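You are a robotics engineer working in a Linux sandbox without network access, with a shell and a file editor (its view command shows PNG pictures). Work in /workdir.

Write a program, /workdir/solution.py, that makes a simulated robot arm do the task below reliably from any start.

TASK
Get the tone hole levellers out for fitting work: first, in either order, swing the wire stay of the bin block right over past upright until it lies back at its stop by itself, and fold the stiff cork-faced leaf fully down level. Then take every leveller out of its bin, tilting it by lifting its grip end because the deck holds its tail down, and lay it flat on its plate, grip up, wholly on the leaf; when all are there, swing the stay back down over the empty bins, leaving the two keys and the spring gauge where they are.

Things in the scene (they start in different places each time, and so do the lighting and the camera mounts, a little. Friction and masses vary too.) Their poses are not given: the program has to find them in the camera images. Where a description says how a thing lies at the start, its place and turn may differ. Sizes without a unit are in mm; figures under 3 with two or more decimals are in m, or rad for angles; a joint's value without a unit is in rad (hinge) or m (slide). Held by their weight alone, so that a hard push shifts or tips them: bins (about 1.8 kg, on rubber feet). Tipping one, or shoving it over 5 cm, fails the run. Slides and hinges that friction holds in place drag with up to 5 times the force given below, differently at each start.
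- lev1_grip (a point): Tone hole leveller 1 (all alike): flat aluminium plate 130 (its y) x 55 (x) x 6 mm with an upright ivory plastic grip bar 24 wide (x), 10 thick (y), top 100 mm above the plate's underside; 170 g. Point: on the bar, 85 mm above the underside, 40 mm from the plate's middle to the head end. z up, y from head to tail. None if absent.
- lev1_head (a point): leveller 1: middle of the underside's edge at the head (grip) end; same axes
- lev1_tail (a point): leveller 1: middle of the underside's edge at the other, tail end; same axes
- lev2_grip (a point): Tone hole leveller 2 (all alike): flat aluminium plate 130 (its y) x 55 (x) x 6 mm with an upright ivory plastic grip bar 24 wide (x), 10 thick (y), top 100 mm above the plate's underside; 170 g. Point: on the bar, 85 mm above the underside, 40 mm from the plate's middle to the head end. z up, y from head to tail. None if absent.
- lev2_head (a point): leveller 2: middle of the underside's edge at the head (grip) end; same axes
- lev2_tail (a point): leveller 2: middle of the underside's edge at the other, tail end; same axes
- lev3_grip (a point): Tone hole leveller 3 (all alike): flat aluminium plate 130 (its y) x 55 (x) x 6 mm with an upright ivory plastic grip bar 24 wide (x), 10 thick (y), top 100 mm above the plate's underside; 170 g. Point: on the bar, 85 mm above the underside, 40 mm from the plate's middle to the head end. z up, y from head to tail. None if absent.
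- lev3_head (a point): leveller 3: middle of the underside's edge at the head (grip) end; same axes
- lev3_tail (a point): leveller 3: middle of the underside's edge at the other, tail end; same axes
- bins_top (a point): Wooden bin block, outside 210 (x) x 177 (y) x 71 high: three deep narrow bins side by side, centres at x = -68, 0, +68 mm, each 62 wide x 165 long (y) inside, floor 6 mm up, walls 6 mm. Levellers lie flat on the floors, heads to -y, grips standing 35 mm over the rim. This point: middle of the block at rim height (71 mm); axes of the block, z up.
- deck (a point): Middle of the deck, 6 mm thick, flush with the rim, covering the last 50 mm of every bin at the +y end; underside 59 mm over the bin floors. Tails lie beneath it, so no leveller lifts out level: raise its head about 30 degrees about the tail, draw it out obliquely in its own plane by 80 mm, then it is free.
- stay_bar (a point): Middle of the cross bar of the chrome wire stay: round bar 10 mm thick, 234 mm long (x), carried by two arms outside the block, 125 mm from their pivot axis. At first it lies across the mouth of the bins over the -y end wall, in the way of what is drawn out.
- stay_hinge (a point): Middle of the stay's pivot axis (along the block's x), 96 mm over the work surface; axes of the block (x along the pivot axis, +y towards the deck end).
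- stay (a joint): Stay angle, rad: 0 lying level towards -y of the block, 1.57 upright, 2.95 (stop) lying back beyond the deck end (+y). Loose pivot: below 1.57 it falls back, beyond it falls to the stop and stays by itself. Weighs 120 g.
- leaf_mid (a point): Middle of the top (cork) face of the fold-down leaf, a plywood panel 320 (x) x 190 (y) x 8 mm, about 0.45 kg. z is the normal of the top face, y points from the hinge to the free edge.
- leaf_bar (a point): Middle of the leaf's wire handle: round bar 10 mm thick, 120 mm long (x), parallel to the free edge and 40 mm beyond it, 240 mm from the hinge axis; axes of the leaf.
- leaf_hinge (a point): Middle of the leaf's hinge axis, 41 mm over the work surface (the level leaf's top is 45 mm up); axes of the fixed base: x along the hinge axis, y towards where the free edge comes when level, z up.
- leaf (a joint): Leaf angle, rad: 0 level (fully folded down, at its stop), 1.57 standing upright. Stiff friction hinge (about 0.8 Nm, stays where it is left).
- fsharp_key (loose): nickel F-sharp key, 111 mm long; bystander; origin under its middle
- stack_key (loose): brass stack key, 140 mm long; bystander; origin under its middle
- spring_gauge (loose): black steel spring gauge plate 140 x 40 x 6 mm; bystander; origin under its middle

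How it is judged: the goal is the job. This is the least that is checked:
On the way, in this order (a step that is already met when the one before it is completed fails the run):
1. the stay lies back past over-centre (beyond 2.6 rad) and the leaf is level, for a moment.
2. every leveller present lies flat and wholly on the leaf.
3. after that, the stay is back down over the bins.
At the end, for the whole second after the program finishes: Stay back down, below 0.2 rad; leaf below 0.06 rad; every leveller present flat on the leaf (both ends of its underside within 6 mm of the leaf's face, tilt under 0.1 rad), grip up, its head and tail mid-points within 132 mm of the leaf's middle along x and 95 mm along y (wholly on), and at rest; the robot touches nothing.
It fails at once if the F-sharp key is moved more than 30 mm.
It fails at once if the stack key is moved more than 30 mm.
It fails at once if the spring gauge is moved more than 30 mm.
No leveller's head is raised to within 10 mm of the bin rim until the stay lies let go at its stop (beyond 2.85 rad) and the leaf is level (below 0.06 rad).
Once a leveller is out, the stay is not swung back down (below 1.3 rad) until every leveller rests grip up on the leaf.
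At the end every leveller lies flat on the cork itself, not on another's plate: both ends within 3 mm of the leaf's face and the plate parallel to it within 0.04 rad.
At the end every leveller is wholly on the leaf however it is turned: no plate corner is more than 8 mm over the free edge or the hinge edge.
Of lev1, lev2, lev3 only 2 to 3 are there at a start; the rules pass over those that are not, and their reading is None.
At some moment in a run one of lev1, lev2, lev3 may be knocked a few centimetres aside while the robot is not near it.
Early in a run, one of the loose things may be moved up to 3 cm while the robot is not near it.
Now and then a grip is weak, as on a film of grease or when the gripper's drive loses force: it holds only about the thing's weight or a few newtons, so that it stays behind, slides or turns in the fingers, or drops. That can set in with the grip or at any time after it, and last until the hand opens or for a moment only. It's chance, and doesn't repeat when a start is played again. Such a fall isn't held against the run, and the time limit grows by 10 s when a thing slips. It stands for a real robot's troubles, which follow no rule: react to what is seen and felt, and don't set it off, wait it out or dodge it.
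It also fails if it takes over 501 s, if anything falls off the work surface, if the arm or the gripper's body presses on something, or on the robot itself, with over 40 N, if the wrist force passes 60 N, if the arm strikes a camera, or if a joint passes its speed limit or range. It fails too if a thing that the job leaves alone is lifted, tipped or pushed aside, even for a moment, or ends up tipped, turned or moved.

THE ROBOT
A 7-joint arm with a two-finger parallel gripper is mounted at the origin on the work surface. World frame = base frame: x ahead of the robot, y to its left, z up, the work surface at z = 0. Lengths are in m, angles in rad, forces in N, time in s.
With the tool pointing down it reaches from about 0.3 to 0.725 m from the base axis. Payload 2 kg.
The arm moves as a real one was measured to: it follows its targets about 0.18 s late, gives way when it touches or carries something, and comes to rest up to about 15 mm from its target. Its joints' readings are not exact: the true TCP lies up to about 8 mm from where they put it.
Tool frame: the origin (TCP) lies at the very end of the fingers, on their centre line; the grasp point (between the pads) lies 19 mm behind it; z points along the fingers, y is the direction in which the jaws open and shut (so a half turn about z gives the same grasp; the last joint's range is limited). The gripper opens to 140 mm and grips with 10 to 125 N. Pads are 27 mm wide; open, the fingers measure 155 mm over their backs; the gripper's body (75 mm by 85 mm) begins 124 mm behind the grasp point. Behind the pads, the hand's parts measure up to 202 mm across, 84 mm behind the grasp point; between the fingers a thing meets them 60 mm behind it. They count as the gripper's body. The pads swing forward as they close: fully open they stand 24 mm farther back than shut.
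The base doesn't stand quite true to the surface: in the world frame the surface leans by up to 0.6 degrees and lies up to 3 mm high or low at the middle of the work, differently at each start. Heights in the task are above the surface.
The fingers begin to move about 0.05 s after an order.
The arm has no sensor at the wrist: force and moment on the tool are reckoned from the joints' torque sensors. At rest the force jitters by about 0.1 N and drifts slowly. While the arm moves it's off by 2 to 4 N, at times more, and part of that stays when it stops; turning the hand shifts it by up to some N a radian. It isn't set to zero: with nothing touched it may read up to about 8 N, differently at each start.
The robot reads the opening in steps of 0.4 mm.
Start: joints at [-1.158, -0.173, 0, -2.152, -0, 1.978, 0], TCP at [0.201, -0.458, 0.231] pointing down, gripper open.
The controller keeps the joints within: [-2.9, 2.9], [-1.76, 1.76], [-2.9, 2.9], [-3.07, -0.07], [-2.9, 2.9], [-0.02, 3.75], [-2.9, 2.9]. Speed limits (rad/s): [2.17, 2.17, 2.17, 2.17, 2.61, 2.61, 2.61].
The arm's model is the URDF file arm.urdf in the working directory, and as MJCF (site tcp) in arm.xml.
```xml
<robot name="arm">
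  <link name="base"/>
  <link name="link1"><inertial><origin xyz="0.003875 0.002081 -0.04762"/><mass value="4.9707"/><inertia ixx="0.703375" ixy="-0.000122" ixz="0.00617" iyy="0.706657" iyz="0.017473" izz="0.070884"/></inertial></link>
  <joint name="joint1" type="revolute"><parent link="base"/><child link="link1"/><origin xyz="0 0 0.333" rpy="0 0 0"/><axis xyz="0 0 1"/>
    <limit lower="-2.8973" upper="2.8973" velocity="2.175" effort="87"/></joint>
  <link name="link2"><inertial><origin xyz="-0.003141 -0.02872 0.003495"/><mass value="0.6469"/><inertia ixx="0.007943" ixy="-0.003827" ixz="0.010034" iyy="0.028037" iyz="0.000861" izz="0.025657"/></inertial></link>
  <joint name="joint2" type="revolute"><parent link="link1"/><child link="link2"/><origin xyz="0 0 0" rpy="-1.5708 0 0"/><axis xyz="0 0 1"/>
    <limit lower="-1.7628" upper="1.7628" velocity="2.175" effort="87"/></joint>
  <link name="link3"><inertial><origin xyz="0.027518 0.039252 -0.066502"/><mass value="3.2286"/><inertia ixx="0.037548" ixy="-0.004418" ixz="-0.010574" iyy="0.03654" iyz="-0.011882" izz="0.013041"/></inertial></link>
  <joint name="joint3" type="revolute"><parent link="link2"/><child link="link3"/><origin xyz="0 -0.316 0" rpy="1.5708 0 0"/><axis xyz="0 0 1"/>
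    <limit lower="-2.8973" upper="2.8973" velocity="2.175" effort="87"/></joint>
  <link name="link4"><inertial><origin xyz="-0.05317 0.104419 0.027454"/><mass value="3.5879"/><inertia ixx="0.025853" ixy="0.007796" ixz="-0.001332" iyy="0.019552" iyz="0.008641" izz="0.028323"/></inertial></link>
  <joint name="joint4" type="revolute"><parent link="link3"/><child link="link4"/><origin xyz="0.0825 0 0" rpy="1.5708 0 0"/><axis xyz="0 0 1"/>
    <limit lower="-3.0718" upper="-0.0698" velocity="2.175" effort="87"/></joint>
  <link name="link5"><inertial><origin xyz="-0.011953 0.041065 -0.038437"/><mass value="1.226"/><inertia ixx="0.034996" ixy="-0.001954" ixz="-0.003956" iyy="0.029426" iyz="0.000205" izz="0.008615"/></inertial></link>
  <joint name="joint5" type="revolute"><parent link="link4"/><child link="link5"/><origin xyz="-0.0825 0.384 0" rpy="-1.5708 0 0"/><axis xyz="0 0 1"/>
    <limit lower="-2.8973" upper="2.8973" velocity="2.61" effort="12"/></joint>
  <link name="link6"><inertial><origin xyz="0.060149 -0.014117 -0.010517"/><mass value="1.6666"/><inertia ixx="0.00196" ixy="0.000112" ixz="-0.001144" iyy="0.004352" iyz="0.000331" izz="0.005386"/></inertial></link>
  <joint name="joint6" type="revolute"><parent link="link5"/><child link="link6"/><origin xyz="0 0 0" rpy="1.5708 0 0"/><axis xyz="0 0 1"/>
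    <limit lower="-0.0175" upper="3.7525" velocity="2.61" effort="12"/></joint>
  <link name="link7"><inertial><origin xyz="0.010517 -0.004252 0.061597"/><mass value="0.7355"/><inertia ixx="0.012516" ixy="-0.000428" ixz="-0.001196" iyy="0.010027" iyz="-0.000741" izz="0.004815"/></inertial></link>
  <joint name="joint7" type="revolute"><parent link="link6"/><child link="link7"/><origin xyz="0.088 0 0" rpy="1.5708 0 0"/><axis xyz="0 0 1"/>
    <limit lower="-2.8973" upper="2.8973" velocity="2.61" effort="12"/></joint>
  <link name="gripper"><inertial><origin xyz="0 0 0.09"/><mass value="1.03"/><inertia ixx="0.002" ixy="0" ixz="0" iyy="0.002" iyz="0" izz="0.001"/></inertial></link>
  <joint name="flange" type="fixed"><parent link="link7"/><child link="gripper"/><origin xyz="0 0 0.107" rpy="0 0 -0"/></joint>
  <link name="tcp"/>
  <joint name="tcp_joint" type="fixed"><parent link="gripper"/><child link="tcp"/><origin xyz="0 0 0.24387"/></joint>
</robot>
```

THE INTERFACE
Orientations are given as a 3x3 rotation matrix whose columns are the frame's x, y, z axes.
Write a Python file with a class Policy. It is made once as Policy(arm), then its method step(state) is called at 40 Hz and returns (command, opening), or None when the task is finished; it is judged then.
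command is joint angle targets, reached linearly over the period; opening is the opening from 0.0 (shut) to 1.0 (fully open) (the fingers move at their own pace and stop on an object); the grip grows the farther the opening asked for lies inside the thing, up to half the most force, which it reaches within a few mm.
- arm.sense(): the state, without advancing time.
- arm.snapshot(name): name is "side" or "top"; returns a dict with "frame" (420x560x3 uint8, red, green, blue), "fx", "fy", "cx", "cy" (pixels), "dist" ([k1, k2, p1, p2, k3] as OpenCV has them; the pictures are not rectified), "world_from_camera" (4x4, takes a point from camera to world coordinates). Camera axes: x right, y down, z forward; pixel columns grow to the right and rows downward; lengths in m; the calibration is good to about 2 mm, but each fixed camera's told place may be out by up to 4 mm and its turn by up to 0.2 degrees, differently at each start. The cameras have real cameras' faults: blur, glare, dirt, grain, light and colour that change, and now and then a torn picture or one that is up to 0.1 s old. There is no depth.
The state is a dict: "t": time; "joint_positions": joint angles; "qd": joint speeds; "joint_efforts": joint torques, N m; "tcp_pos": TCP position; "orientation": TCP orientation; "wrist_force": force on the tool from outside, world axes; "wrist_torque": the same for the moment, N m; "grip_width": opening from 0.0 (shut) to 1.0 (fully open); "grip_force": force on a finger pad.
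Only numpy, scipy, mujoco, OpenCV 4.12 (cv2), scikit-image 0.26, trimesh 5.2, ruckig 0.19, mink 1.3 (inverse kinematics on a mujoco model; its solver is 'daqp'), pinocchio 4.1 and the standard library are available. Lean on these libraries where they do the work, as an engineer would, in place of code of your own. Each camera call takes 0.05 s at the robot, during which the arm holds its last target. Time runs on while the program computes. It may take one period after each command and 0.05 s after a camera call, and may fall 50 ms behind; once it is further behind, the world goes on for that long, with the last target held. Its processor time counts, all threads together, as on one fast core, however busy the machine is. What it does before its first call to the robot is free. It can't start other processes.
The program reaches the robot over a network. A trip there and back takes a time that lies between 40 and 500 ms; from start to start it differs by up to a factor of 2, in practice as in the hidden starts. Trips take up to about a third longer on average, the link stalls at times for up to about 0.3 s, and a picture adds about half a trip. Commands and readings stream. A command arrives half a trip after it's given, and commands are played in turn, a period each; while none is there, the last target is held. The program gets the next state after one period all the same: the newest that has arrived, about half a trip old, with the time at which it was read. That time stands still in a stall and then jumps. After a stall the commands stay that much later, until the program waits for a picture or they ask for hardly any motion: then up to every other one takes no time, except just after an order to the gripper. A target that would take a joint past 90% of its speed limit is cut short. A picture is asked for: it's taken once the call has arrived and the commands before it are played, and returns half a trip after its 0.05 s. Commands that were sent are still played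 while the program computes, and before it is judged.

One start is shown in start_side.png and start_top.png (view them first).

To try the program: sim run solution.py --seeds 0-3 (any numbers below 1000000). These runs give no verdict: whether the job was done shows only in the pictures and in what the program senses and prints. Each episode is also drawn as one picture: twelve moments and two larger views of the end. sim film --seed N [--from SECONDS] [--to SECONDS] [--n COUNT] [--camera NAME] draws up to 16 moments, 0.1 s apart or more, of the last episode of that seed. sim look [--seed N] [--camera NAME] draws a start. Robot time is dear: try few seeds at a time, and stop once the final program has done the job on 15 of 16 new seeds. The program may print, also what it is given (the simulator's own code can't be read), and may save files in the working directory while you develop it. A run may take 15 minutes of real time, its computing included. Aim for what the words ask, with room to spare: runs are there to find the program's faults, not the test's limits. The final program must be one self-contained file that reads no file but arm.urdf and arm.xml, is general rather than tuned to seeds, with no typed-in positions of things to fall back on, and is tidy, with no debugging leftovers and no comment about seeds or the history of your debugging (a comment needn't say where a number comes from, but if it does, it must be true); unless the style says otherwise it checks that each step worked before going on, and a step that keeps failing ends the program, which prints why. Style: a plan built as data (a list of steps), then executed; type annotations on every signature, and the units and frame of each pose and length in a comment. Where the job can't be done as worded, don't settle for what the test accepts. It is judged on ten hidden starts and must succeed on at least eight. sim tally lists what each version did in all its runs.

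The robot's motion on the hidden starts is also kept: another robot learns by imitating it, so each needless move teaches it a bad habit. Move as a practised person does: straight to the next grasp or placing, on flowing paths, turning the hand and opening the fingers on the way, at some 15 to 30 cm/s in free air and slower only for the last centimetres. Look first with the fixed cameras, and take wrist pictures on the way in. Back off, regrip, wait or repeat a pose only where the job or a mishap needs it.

```bash
cd /workdir; ls -la; cat arm.xml; sim --help; sim run --help; nproc
```

View /workdir/start_side.png

View /workdir/start_top.png

```text
total 452
drwxr-xr-x  3 agent agent   4096 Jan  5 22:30 .
drwxr-xr-x 23 root  root    4096 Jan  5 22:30 ..
-rw-r--r--  1 agent agent   3564 Jan  1  1970 arm.urdf
-rw-r--r--  1 agent agent   2538 Jan  1  1970 arm.xml
drwxr-xr-x  2 agent agent   4096 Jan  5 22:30 pics
-rw-r--r--  1 agent agent 221377 Jan  1  1970 start_side.png
-rw-r--r--  1 agent agent 215019 Jan  1  1970 start_top.png
<mujoco model="arm">
  <compiler angle="radian" eulerseq="XYZ"/>
  <worldbody>
    <body name="link1" pos="0 0 0.333" euler="0 0 0">
      <joint name="joint1" axis="0 0 1" range="-2.8973 2.8973" armature="0.0803"/>
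      <inertial pos="0.003875 0.002081 -0.04762" mass="4.9707" fullinertia="0.703375 0.706657 0.070884 -0.000122 0.00617 0.017473"/>
      <body name="link2" pos="0 0 0" euler="-1.5708 0 0">
        <joint name="joint2" axis="0 0 1" range="-1.7628 1.7628" armature="0.0133"/>
        <inertial pos="-0.003141 -0.02872 0.003495" mass="0.6469" fullinertia="0.007943 0.028037 0.025657 -0.003827 0.010034 0.000861"/>
        <body name="link3" pos="0 -0.316 0" euler="1.5708 0 0">
          <joint name="joint3" axis="0 0 1" range="-2.8973 2.8973" armature="0.0404"/>
          <inertial pos="0.027518 0.039252 -0.066502" mass="3.2286" fullinertia="0.037548 0.03654 0.013041 -0.004418 -0.010574 -0.011882"/>
          <body name="link4" pos="0.0825 0 0" euler="1.5708 0 0">
            <joint name="joint4" axis="0 0 1" range="-3.0718 -0.0698" armature="0.0903"/>
            <inertial pos="-0.05317 0.104419 0.027454" mass="3.5879" fullinertia="0.025853 0.019552 0.028323 0.007796 -0.001332 0.008641"/>
            <body name="link5" pos="-0.0825 0.384 0" euler="-1.5708 0 0">
              <joint name="joint5" axis="0 0 1" range="-2.8973 2.8973" armature="0.109"/>
              <inertial pos="-0.011953 0.041065 -0.038437" mass="1.226" fullinertia="0.034996 0.029426 0.008615 -0.001954 -0.003956 0.000205"/>
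              <body name="link6" pos="0 0 0" euler="1.5708 0 0">
                <joint name="joint6" axis="0 0 1" range="-0.0175 3.7525" armature="0.0854"/>
                <inertial pos="0.060149 -0.014117 -0.010517" mass="1.6666" fullinertia="0.00196 0.004352 0.005386 0.000112 -0.001144 0.000331"/>
                <body name="link7" pos="0.088 0 0" euler="1.5708 0 0">
                  <joint name="joint7" axis="0 0 1" range="-2.8973 2.8973" armature="0.0305"/>
                  <inertial pos="0.010517 -0.004252 0.061597" mass="0.7355" fullinertia="0.012516 0.010027 0.004815 -0.000428 -0.001196 -0.000741"/>
                  <body name="gripper" pos="0 0 0.107" euler="0 0 -0">
                    <inertial pos="0 0 0.090" mass="1.03" diaginertia="0.002 0.002 0.001"/>
                    <site name="tcp" pos="0 0 0.24387"/>
                  </body>
                </body>
              </body>
            </body>
          </body>
        </body>
      </body>
    </body>
  </worldbody>
</mujoco>usage: sim [-h] {run,look,film,tally} ...

positional arguments:
  {run,look,film,tally}

options:
  -h, --help            show this help message and exit
usage: sim run [-h] [--seeds SEEDS] [--film] program

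positional arguments:
  program

options:
  -h, --help     show this help message and exit
  --seeds SEEDS
  --film
4
```

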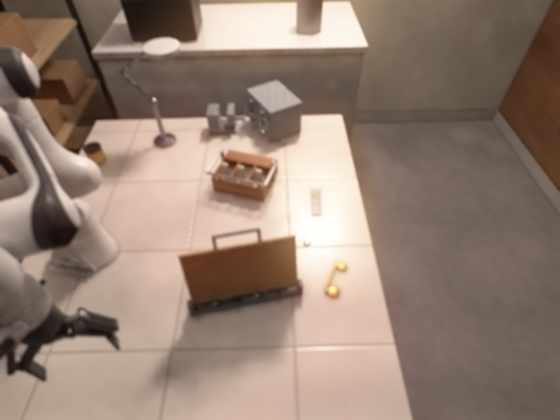

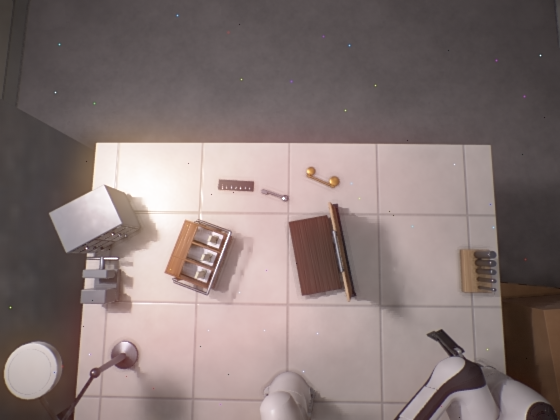

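```bash
cd /workdir; sim look --help; sim film --help; for s in 0 1 2 3 4 5; do sim look --seed $s; done; ls pics; sim tally; python3 -c "import matplotlib; print(1)"
```

```text
usage: sim look [-h] [--seed SEED] [--camera CAMERA]

options:
  -h, --help       show this help message and exit
  --seed SEED
  --camera CAMERA
usage: sim film [-h] [--seed SEED] [--from START] [--to STOP] [--n N]
                [--camera CAMERA]

options:
  -h, --help       show this help message and exit
  --seed SEED
  --from START
  --to STOP
  --n N
  --camera CAMERA
picture: /workdir/pics/look_1.png
picture: /workdir/pics/look_2.png
picture: /workdir/pics/look_3.png
picture: /workdir/pics/look_4.png
picture: /workdir/pics/look_5.png
picture: /workdir/pics/look_6.png
look_1.png
look_2.png
look_3.png
look_4.png
look_5.png
look_6.png
no runs yet
Traceback (most recent call last):
  File "<string>", line 1, in <module>
    import matplotlib; print(1)
    ^^^^^^^^^^^^^^^^^
ModuleNotFoundError: No module named 'matplotlib'
```

View /workdir/pics/look_1.png

View /workdir/pics/look_2.png

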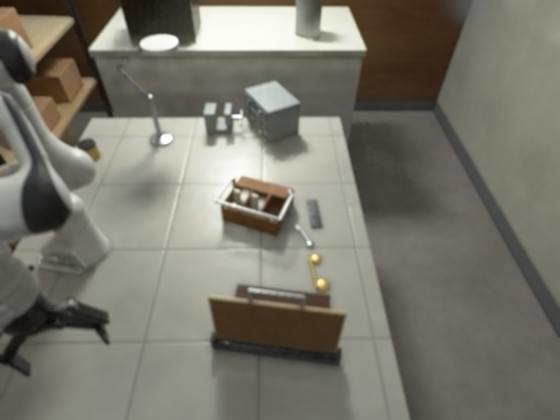

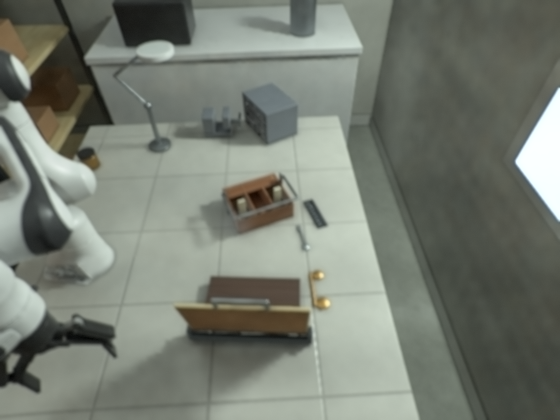

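```bash
cd /workdir; mkdir -p dev data; cat > dev/grab.py <<'E'
import numpy as np, pickle, time, hashlib
class Policy:
    def __init__(s, arm):
        s.arm=arm
    def step(s, st):
        d={'top':[], 'side':[], 'st':st}
        ts=[st['t']]
        for i in range(4):
            for c in ('top','side'):
                d[c].append(s.arm.snapshot(c)); ts.append(s.arm.sense()['t'])
        h=hashlib.md5(np.asarray(d['top'][0]['world_from_camera']).tobytes()).hexdigest()[:6]
        pickle.dump(d,open(f'data/g_{h}.pkl','wb'))
        print('H',h,np.round(ts,2))
        return None
E
time sim run dev/grab.py --seeds 0-3
```

```text
seed 0: ran (6.77 s)
  peaks (forces smoothed over 0.04 s; joint_speed as a share of its limit): {'wrist_N': 0.05, 'joint_speed': 0.0}
  printed:
    H 5efb3d [0.   0.48 1.18 1.87 2.55 3.22 3.92 4.59 5.27]
seed 1: ran (7.76 s)
  peaks (forces smoothed over 0.04 s; joint_speed as a share of its limit): {'wrist_N': 0.05, 'joint_speed': 0.0}
  printed:
    H 4fce5e [0.   0.57 1.38 2.17 3.   3.81 4.61 5.42 6.21]
seed 2: ran (5.77 s)
  peaks (forces smoothed over 0.04 s; joint_speed as a share of its limit): {'wrist_N': 0.13, 'joint_speed': 0.0}
  printed:
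    H a1c577 [0.   0.39 0.95 1.51 2.07 2.62 3.17 3.73 4.3 ]
seed 3: ran (5.91 s)
  peaks (forces smoothed over 0.04 s; joint_speed as a share of its limit): {'wrist_N': 0.07, 'joint_speed': 0.0}
  printed:
    H d14b18 [0.   0.4  0.98 1.55 2.12 2.7  3.28 3.86 4.43]
4 run

real	0m7.450s
user	0m0.014s
sys	0m0.011s
```

```bash
cd /workdir; sed -i 's/range(4)/range(3)/' dev/grab.py; sim run dev/grab.py --seeds 4-23 > dev/log; cd data; mv g_5efb3d.pkl s0.pkl; mv g_4fce5e.pkl s1.pkl; mv g_a1c577.pkl s2.pkl; mv g_d14b18.pkl s3.pkl; i=4; for h in $(grep ' H ' ../dev/log | awk '{print $2}'); do mv g_$h.pkl s$i.pkl; i=$((i+1)); done; cd ..; cat > dev/m.py <<'E'
import pickle,numpy as np,cv2
np.set_printoptions(precision=4,suppress=True)
D=[pickle.load(open(f'data/s{i}.pkl','rb')) for i in range(24)]
for d in D[:3]:
  for c in ('top','side'):
    print({k:v for k,v in d[c][0].items() if k!='frame'})
print(D[0]['st'])
for n,(c,sl) in enumerate((('top',np.s_[130:350,110:450]),('side',np.s_[120:390,130:400]))):
  for h in range(2):
    ims=[cv2.resize(d[c][0]['frame'][sl],None,fx=1.6,fy=1.6,interpolation=cv2.INTER_CUBIC) for d in D[12*h:12*h+12]]
    k=3 if n==0 else 4
    cv2.imwrite(f'pics/m_{c}{h}.png',np.vstack([np.hstack(ims[i:i+k]) for i in range(0,12,k)])[...,::-1])
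E
python3 dev/m.py; ls pics
```

View /workdir/pics/m_top0.png

View /workdir/pics/m_top1.png

View /workdir/pics/m_side0.png

```text
{'fx': 343.7175, 'fy': 343.1925, 'cx': 281.565, 'cy': 212.78125, 'dist': array([-0.0536,  0.0599,  0.0004,  0.0013, -0.0205]), 'world_from_camera': array([[-0.0059, -0.9896,  0.1436,  0.4728],
       [-1.    ,  0.0063,  0.0026,  0.0119],
       [-0.0035, -0.1436, -0.9896,  1.3078],
       [ 0.    ,  0.    ,  0.    ,  1.    ]])}
{'fx': 372.89000000000004, 'fy': 372.89000000000004, 'cx': 279.5, 'cy': 209.5, 'dist': array([-0.05,  0.06,  0.  ,  0.  ,  0.  ]), 'world_from_camera': array([[ 0.9998, -0.0109,  0.0193,  0.6173],
       [-0.0212, -0.7237,  0.6898, -0.7675],
       [ 0.0065, -0.69  , -0.7238,  1.0013],
       [ 0.    ,  0.    ,  0.    ,  1.    ]])}
{'fx': 343.7175, 'fy': 343.1925, 'cx': 281.565, 'cy': 212.78125, 'dist': array([-0.0536,  0.0599,  0.0004,  0.0013, -0.0205]), 'world_from_camera': array([[-0.0204, -0.9895,  0.1432,  0.4676],
       [-0.9998,  0.0203, -0.0023,  0.0294],
       [-0.0006, -0.1432, -0.9897,  1.3297],
       [ 0.    ,  0.    ,  0.    ,  1.    ]])}
{'fx': 372.89000000000004, 'fy': 372.89000000000004, 'cx': 279.5, 'cy': 209.5, 'dist': array([-0.05,  0.06,  0.  ,  0.  ,  0.  ]), 'world_from_camera': array([[ 0.9986, -0.0521,  0.0111,  0.6247],
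       [-0.0458, -0.7343,  0.6773, -0.7465],
       [-0.0271, -0.6768, -0.7356,  1.0186],
       [ 0.    ,  0.    ,  0.    ,  1.    ]])}
{'fx': 343.7175, 'fy': 343.1925, 'cx': 281.565, 'cy': 212.78125, 'dist': array([-0.0536,  0.0599,  0.0004,  0.0013, -0.0205]), 'world_from_camera': array([[ 0.0123, -0.9889,  0.148 ,  0.4638],
       [-0.9997, -0.0153, -0.0187,  0.0368],
       [ 0.0207, -0.1477, -0.9888,  1.3323],
       [ 0.    ,  0.    ,  0.    ,  1.    ]])}
{'fx': 372.89000000000004, 'fy': 372.89000000000004, 'cx': 279.5, 'cy': 209.5, 'dist': array([-0.05,  0.06,  0.  ,  0.  ,  0.  ]), 'world_from_camera': array([[ 0.9991, -0.0237,  0.0342,  0.6109],
       [-0.0404, -0.7478,  0.6627, -0.7524],
       [ 0.0099, -0.6635, -0.7481,  1.0341],
       [ 0.    ,  0.    ,  0.    ,  1.    ]])}
{'t': 0.0, 'joint_positions': array([-1.158 , -0.1741,  0.    , -2.1507, -0.    ,  1.9781,  0.    ]), 'qd': array([-0.0029, -0.0013, -0.0024, -0.    ,  0.001 ,  0.0042,  0.0007]), 'joint_efforts': array([ -1.2056, -26.3346,  -1.3057,  25.0014,   0.3066,   2.913 ,
         0.2269]), 'tcp_pos': array([ 0.2008, -0.4584,  0.232 ]), 'orientation': array([[ 0.4012, -0.916 ,  0.0006],
       [-0.916 , -0.4012, -0.0014],
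       [ 0.0015,  0.    , -1.    ]]), 'wrist_force': array([ 1.6455,  1.3998, -2.2323]), 'wrist_torque': array([ 0.2169, -0.1729,  0.0509]), 'grip_force': 0.0, 'grip_width': 1.0000714285714285}
look_1.png
look_2.png
look_3.png
look_4.png
look_5.png
look_6.png
m_side0.png
m_side1.png
m_top0.png
m_top1.png
```

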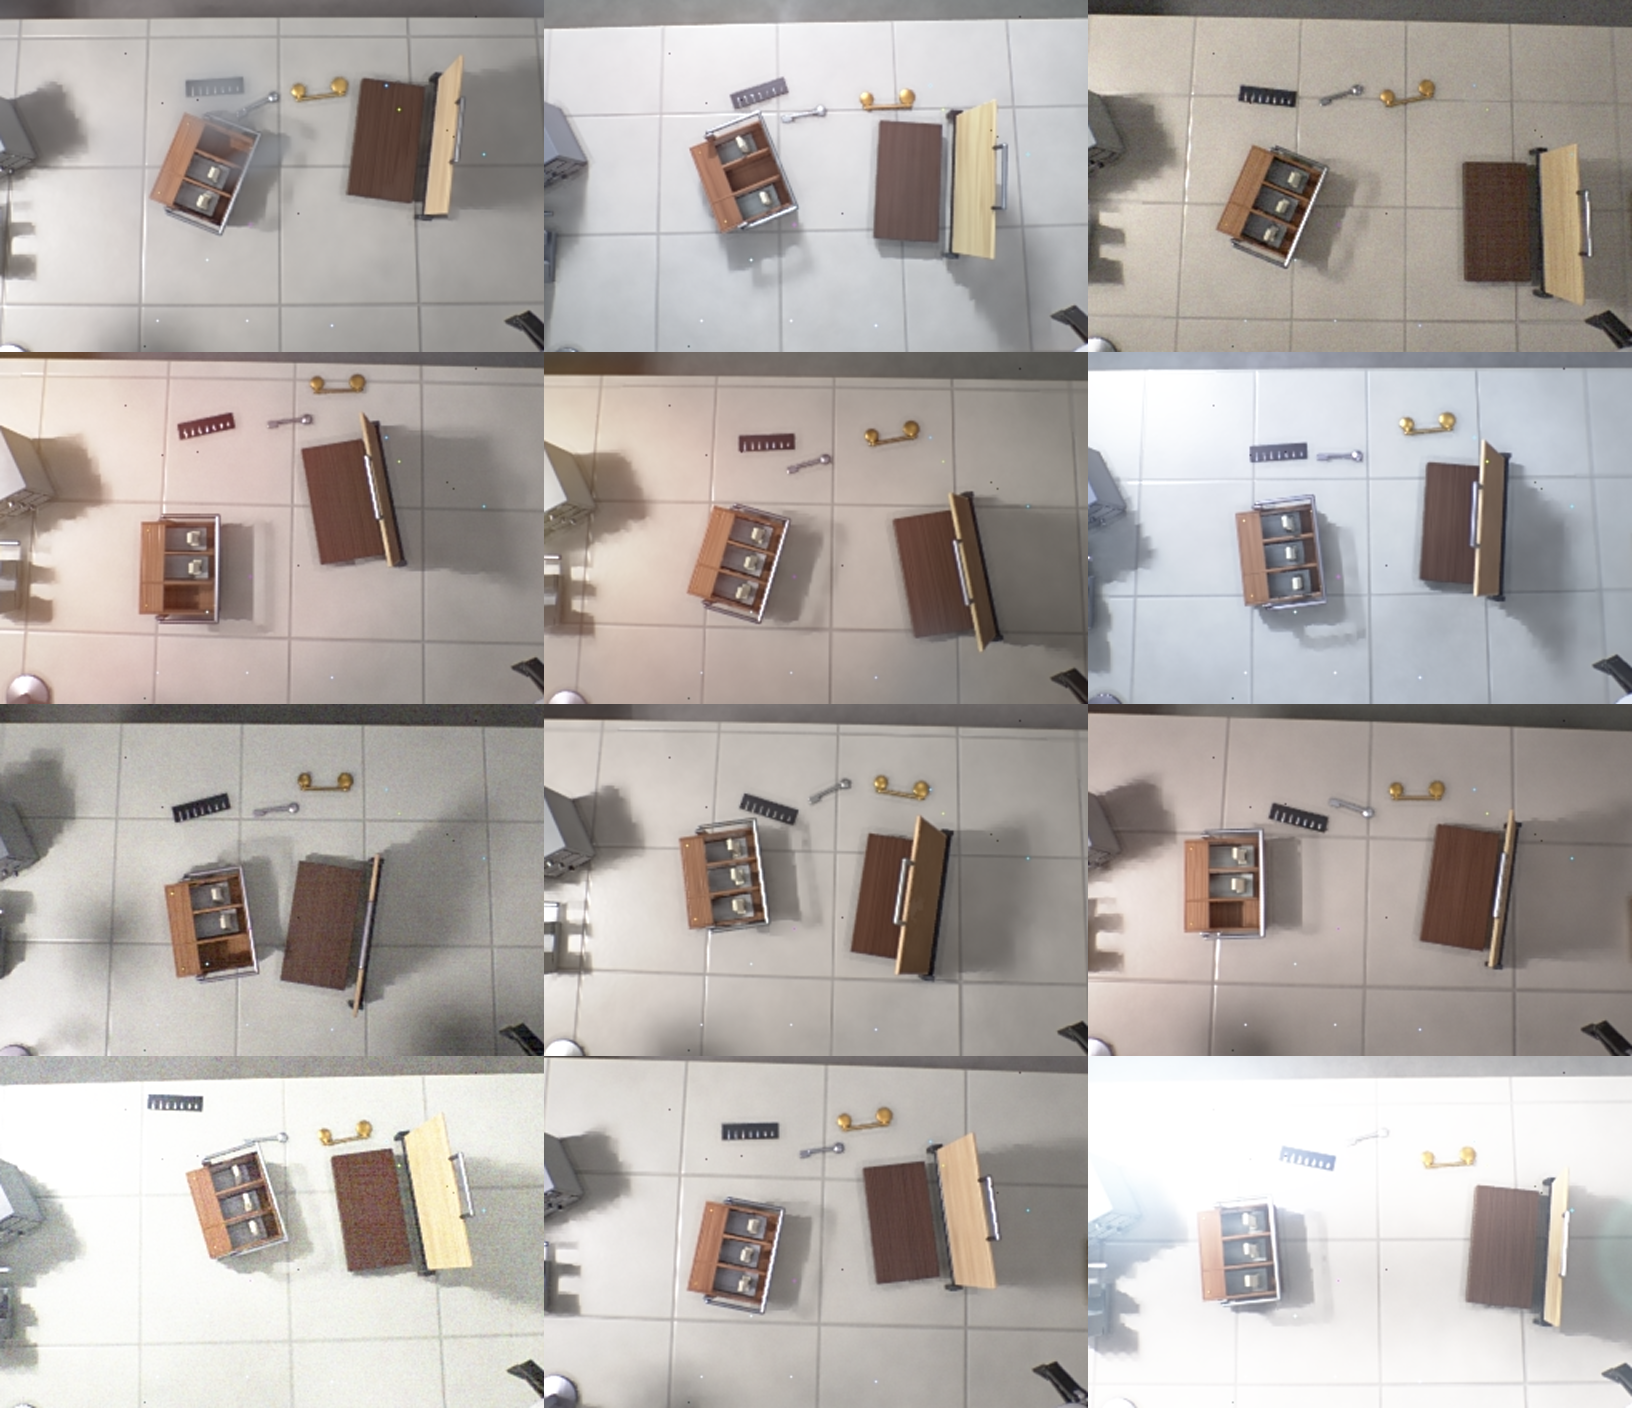

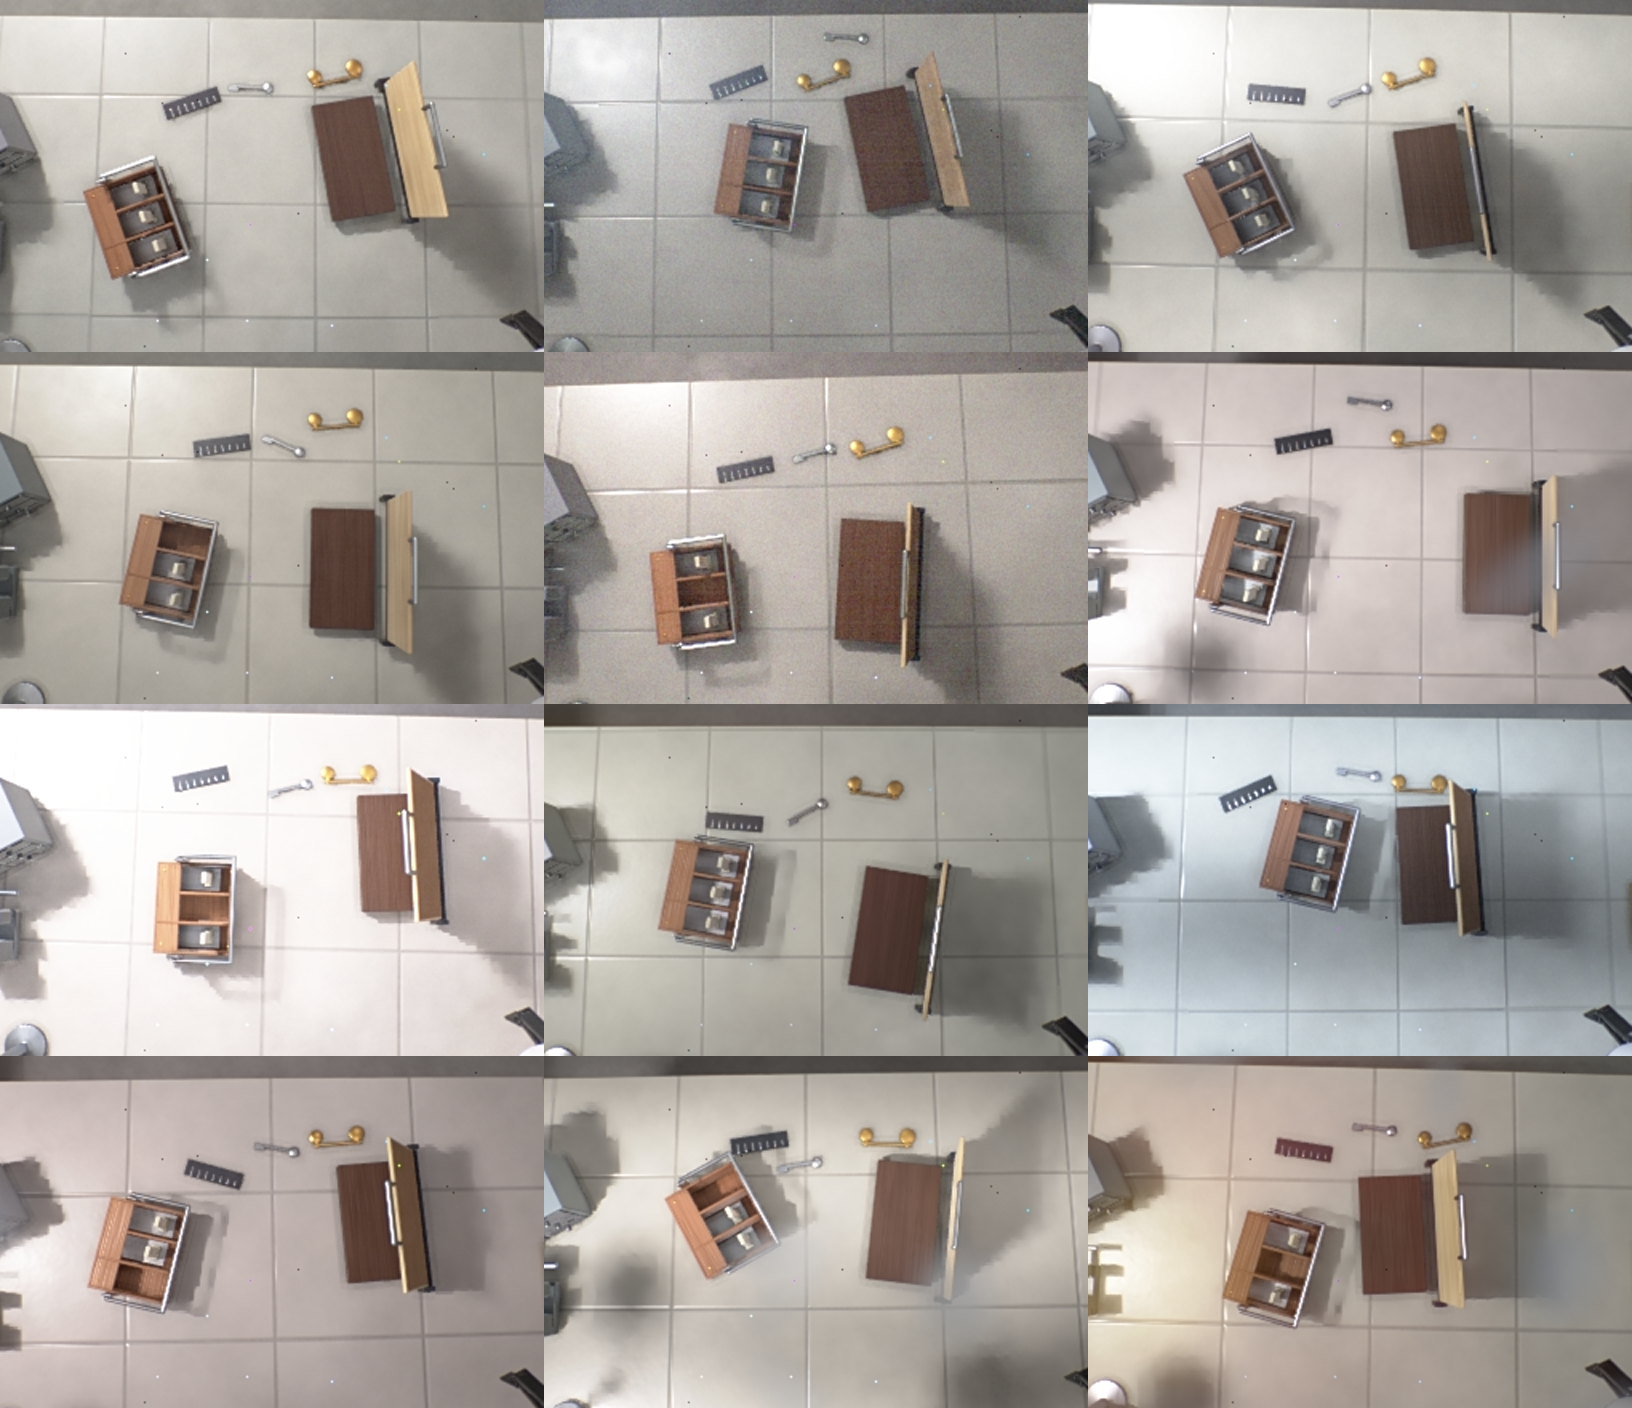

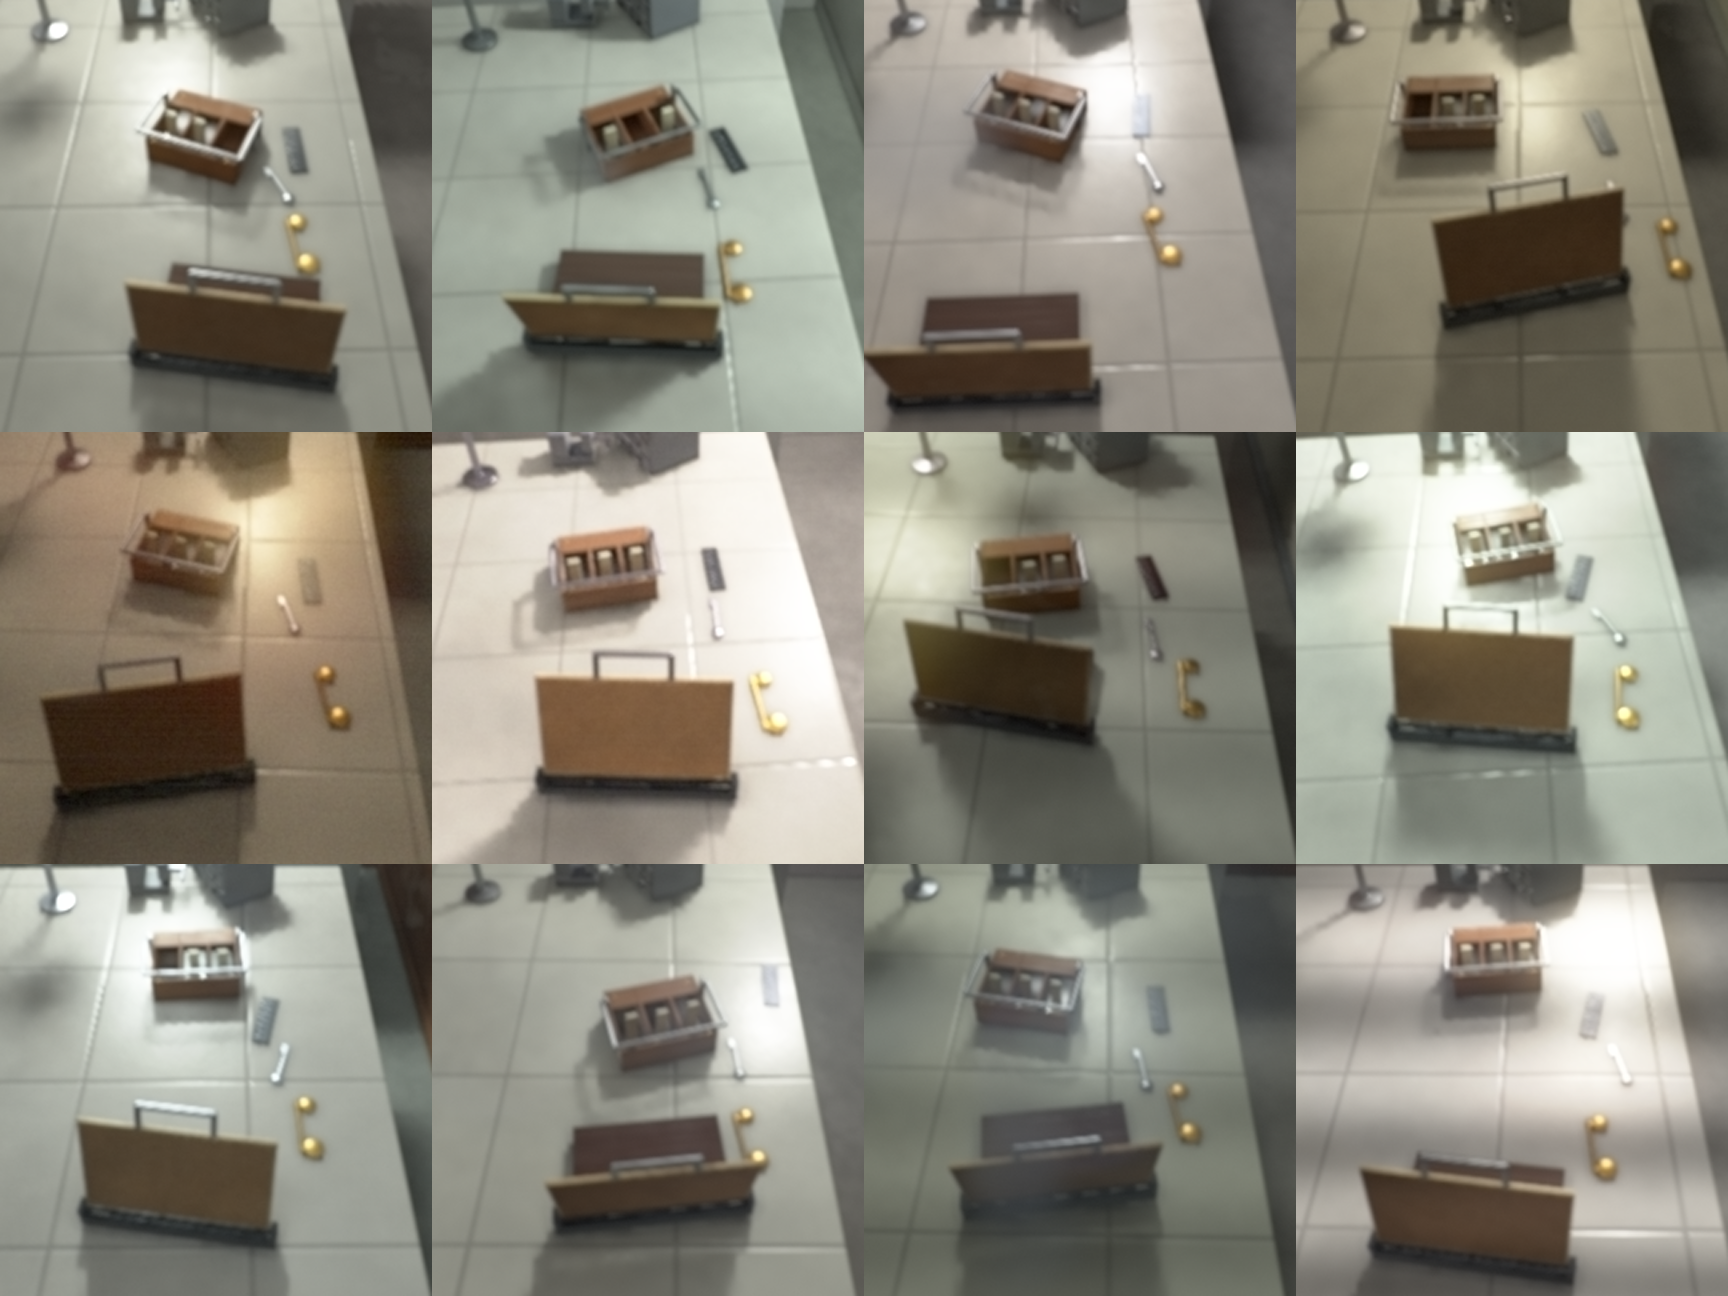

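```bash
cd /workdir; cat > dev/z.py <<'E'
import pickle,numpy as np,cv2
def crop(s,c,x,y,r,k):
    d=pickle.load(open(f'data/s{s}.pkl','rb'))
    im=np.mean([f['frame'] for f in d[c]],0).astype(np.uint8)
    return cv2.resize(im[y-r:y+r,x-r:x+r],(k,k),interpolation=cv2.INTER_LANCZOS4)
a=[crop(3,'top',225,265,45,540),crop(18,'top',232,258,45,540),crop(1,'top',236,238,45,540)]
b=[crop(5,'side',238,207,45,540),crop(0,'side',255,205,45,540),crop(1,'side',260,203,45,540)]
c=[crop(10,'top',355,228,60,540),crop(1,'side',245,310,75,540),crop(5,'side',258,300,75,540)]
cv2.imwrite('pics/z.png',np.vstack([np.hstack(x) for x in (a,b,c)])[...,::-1])
E
python3 dev/z.py
```

View /workdir/pics/z.png

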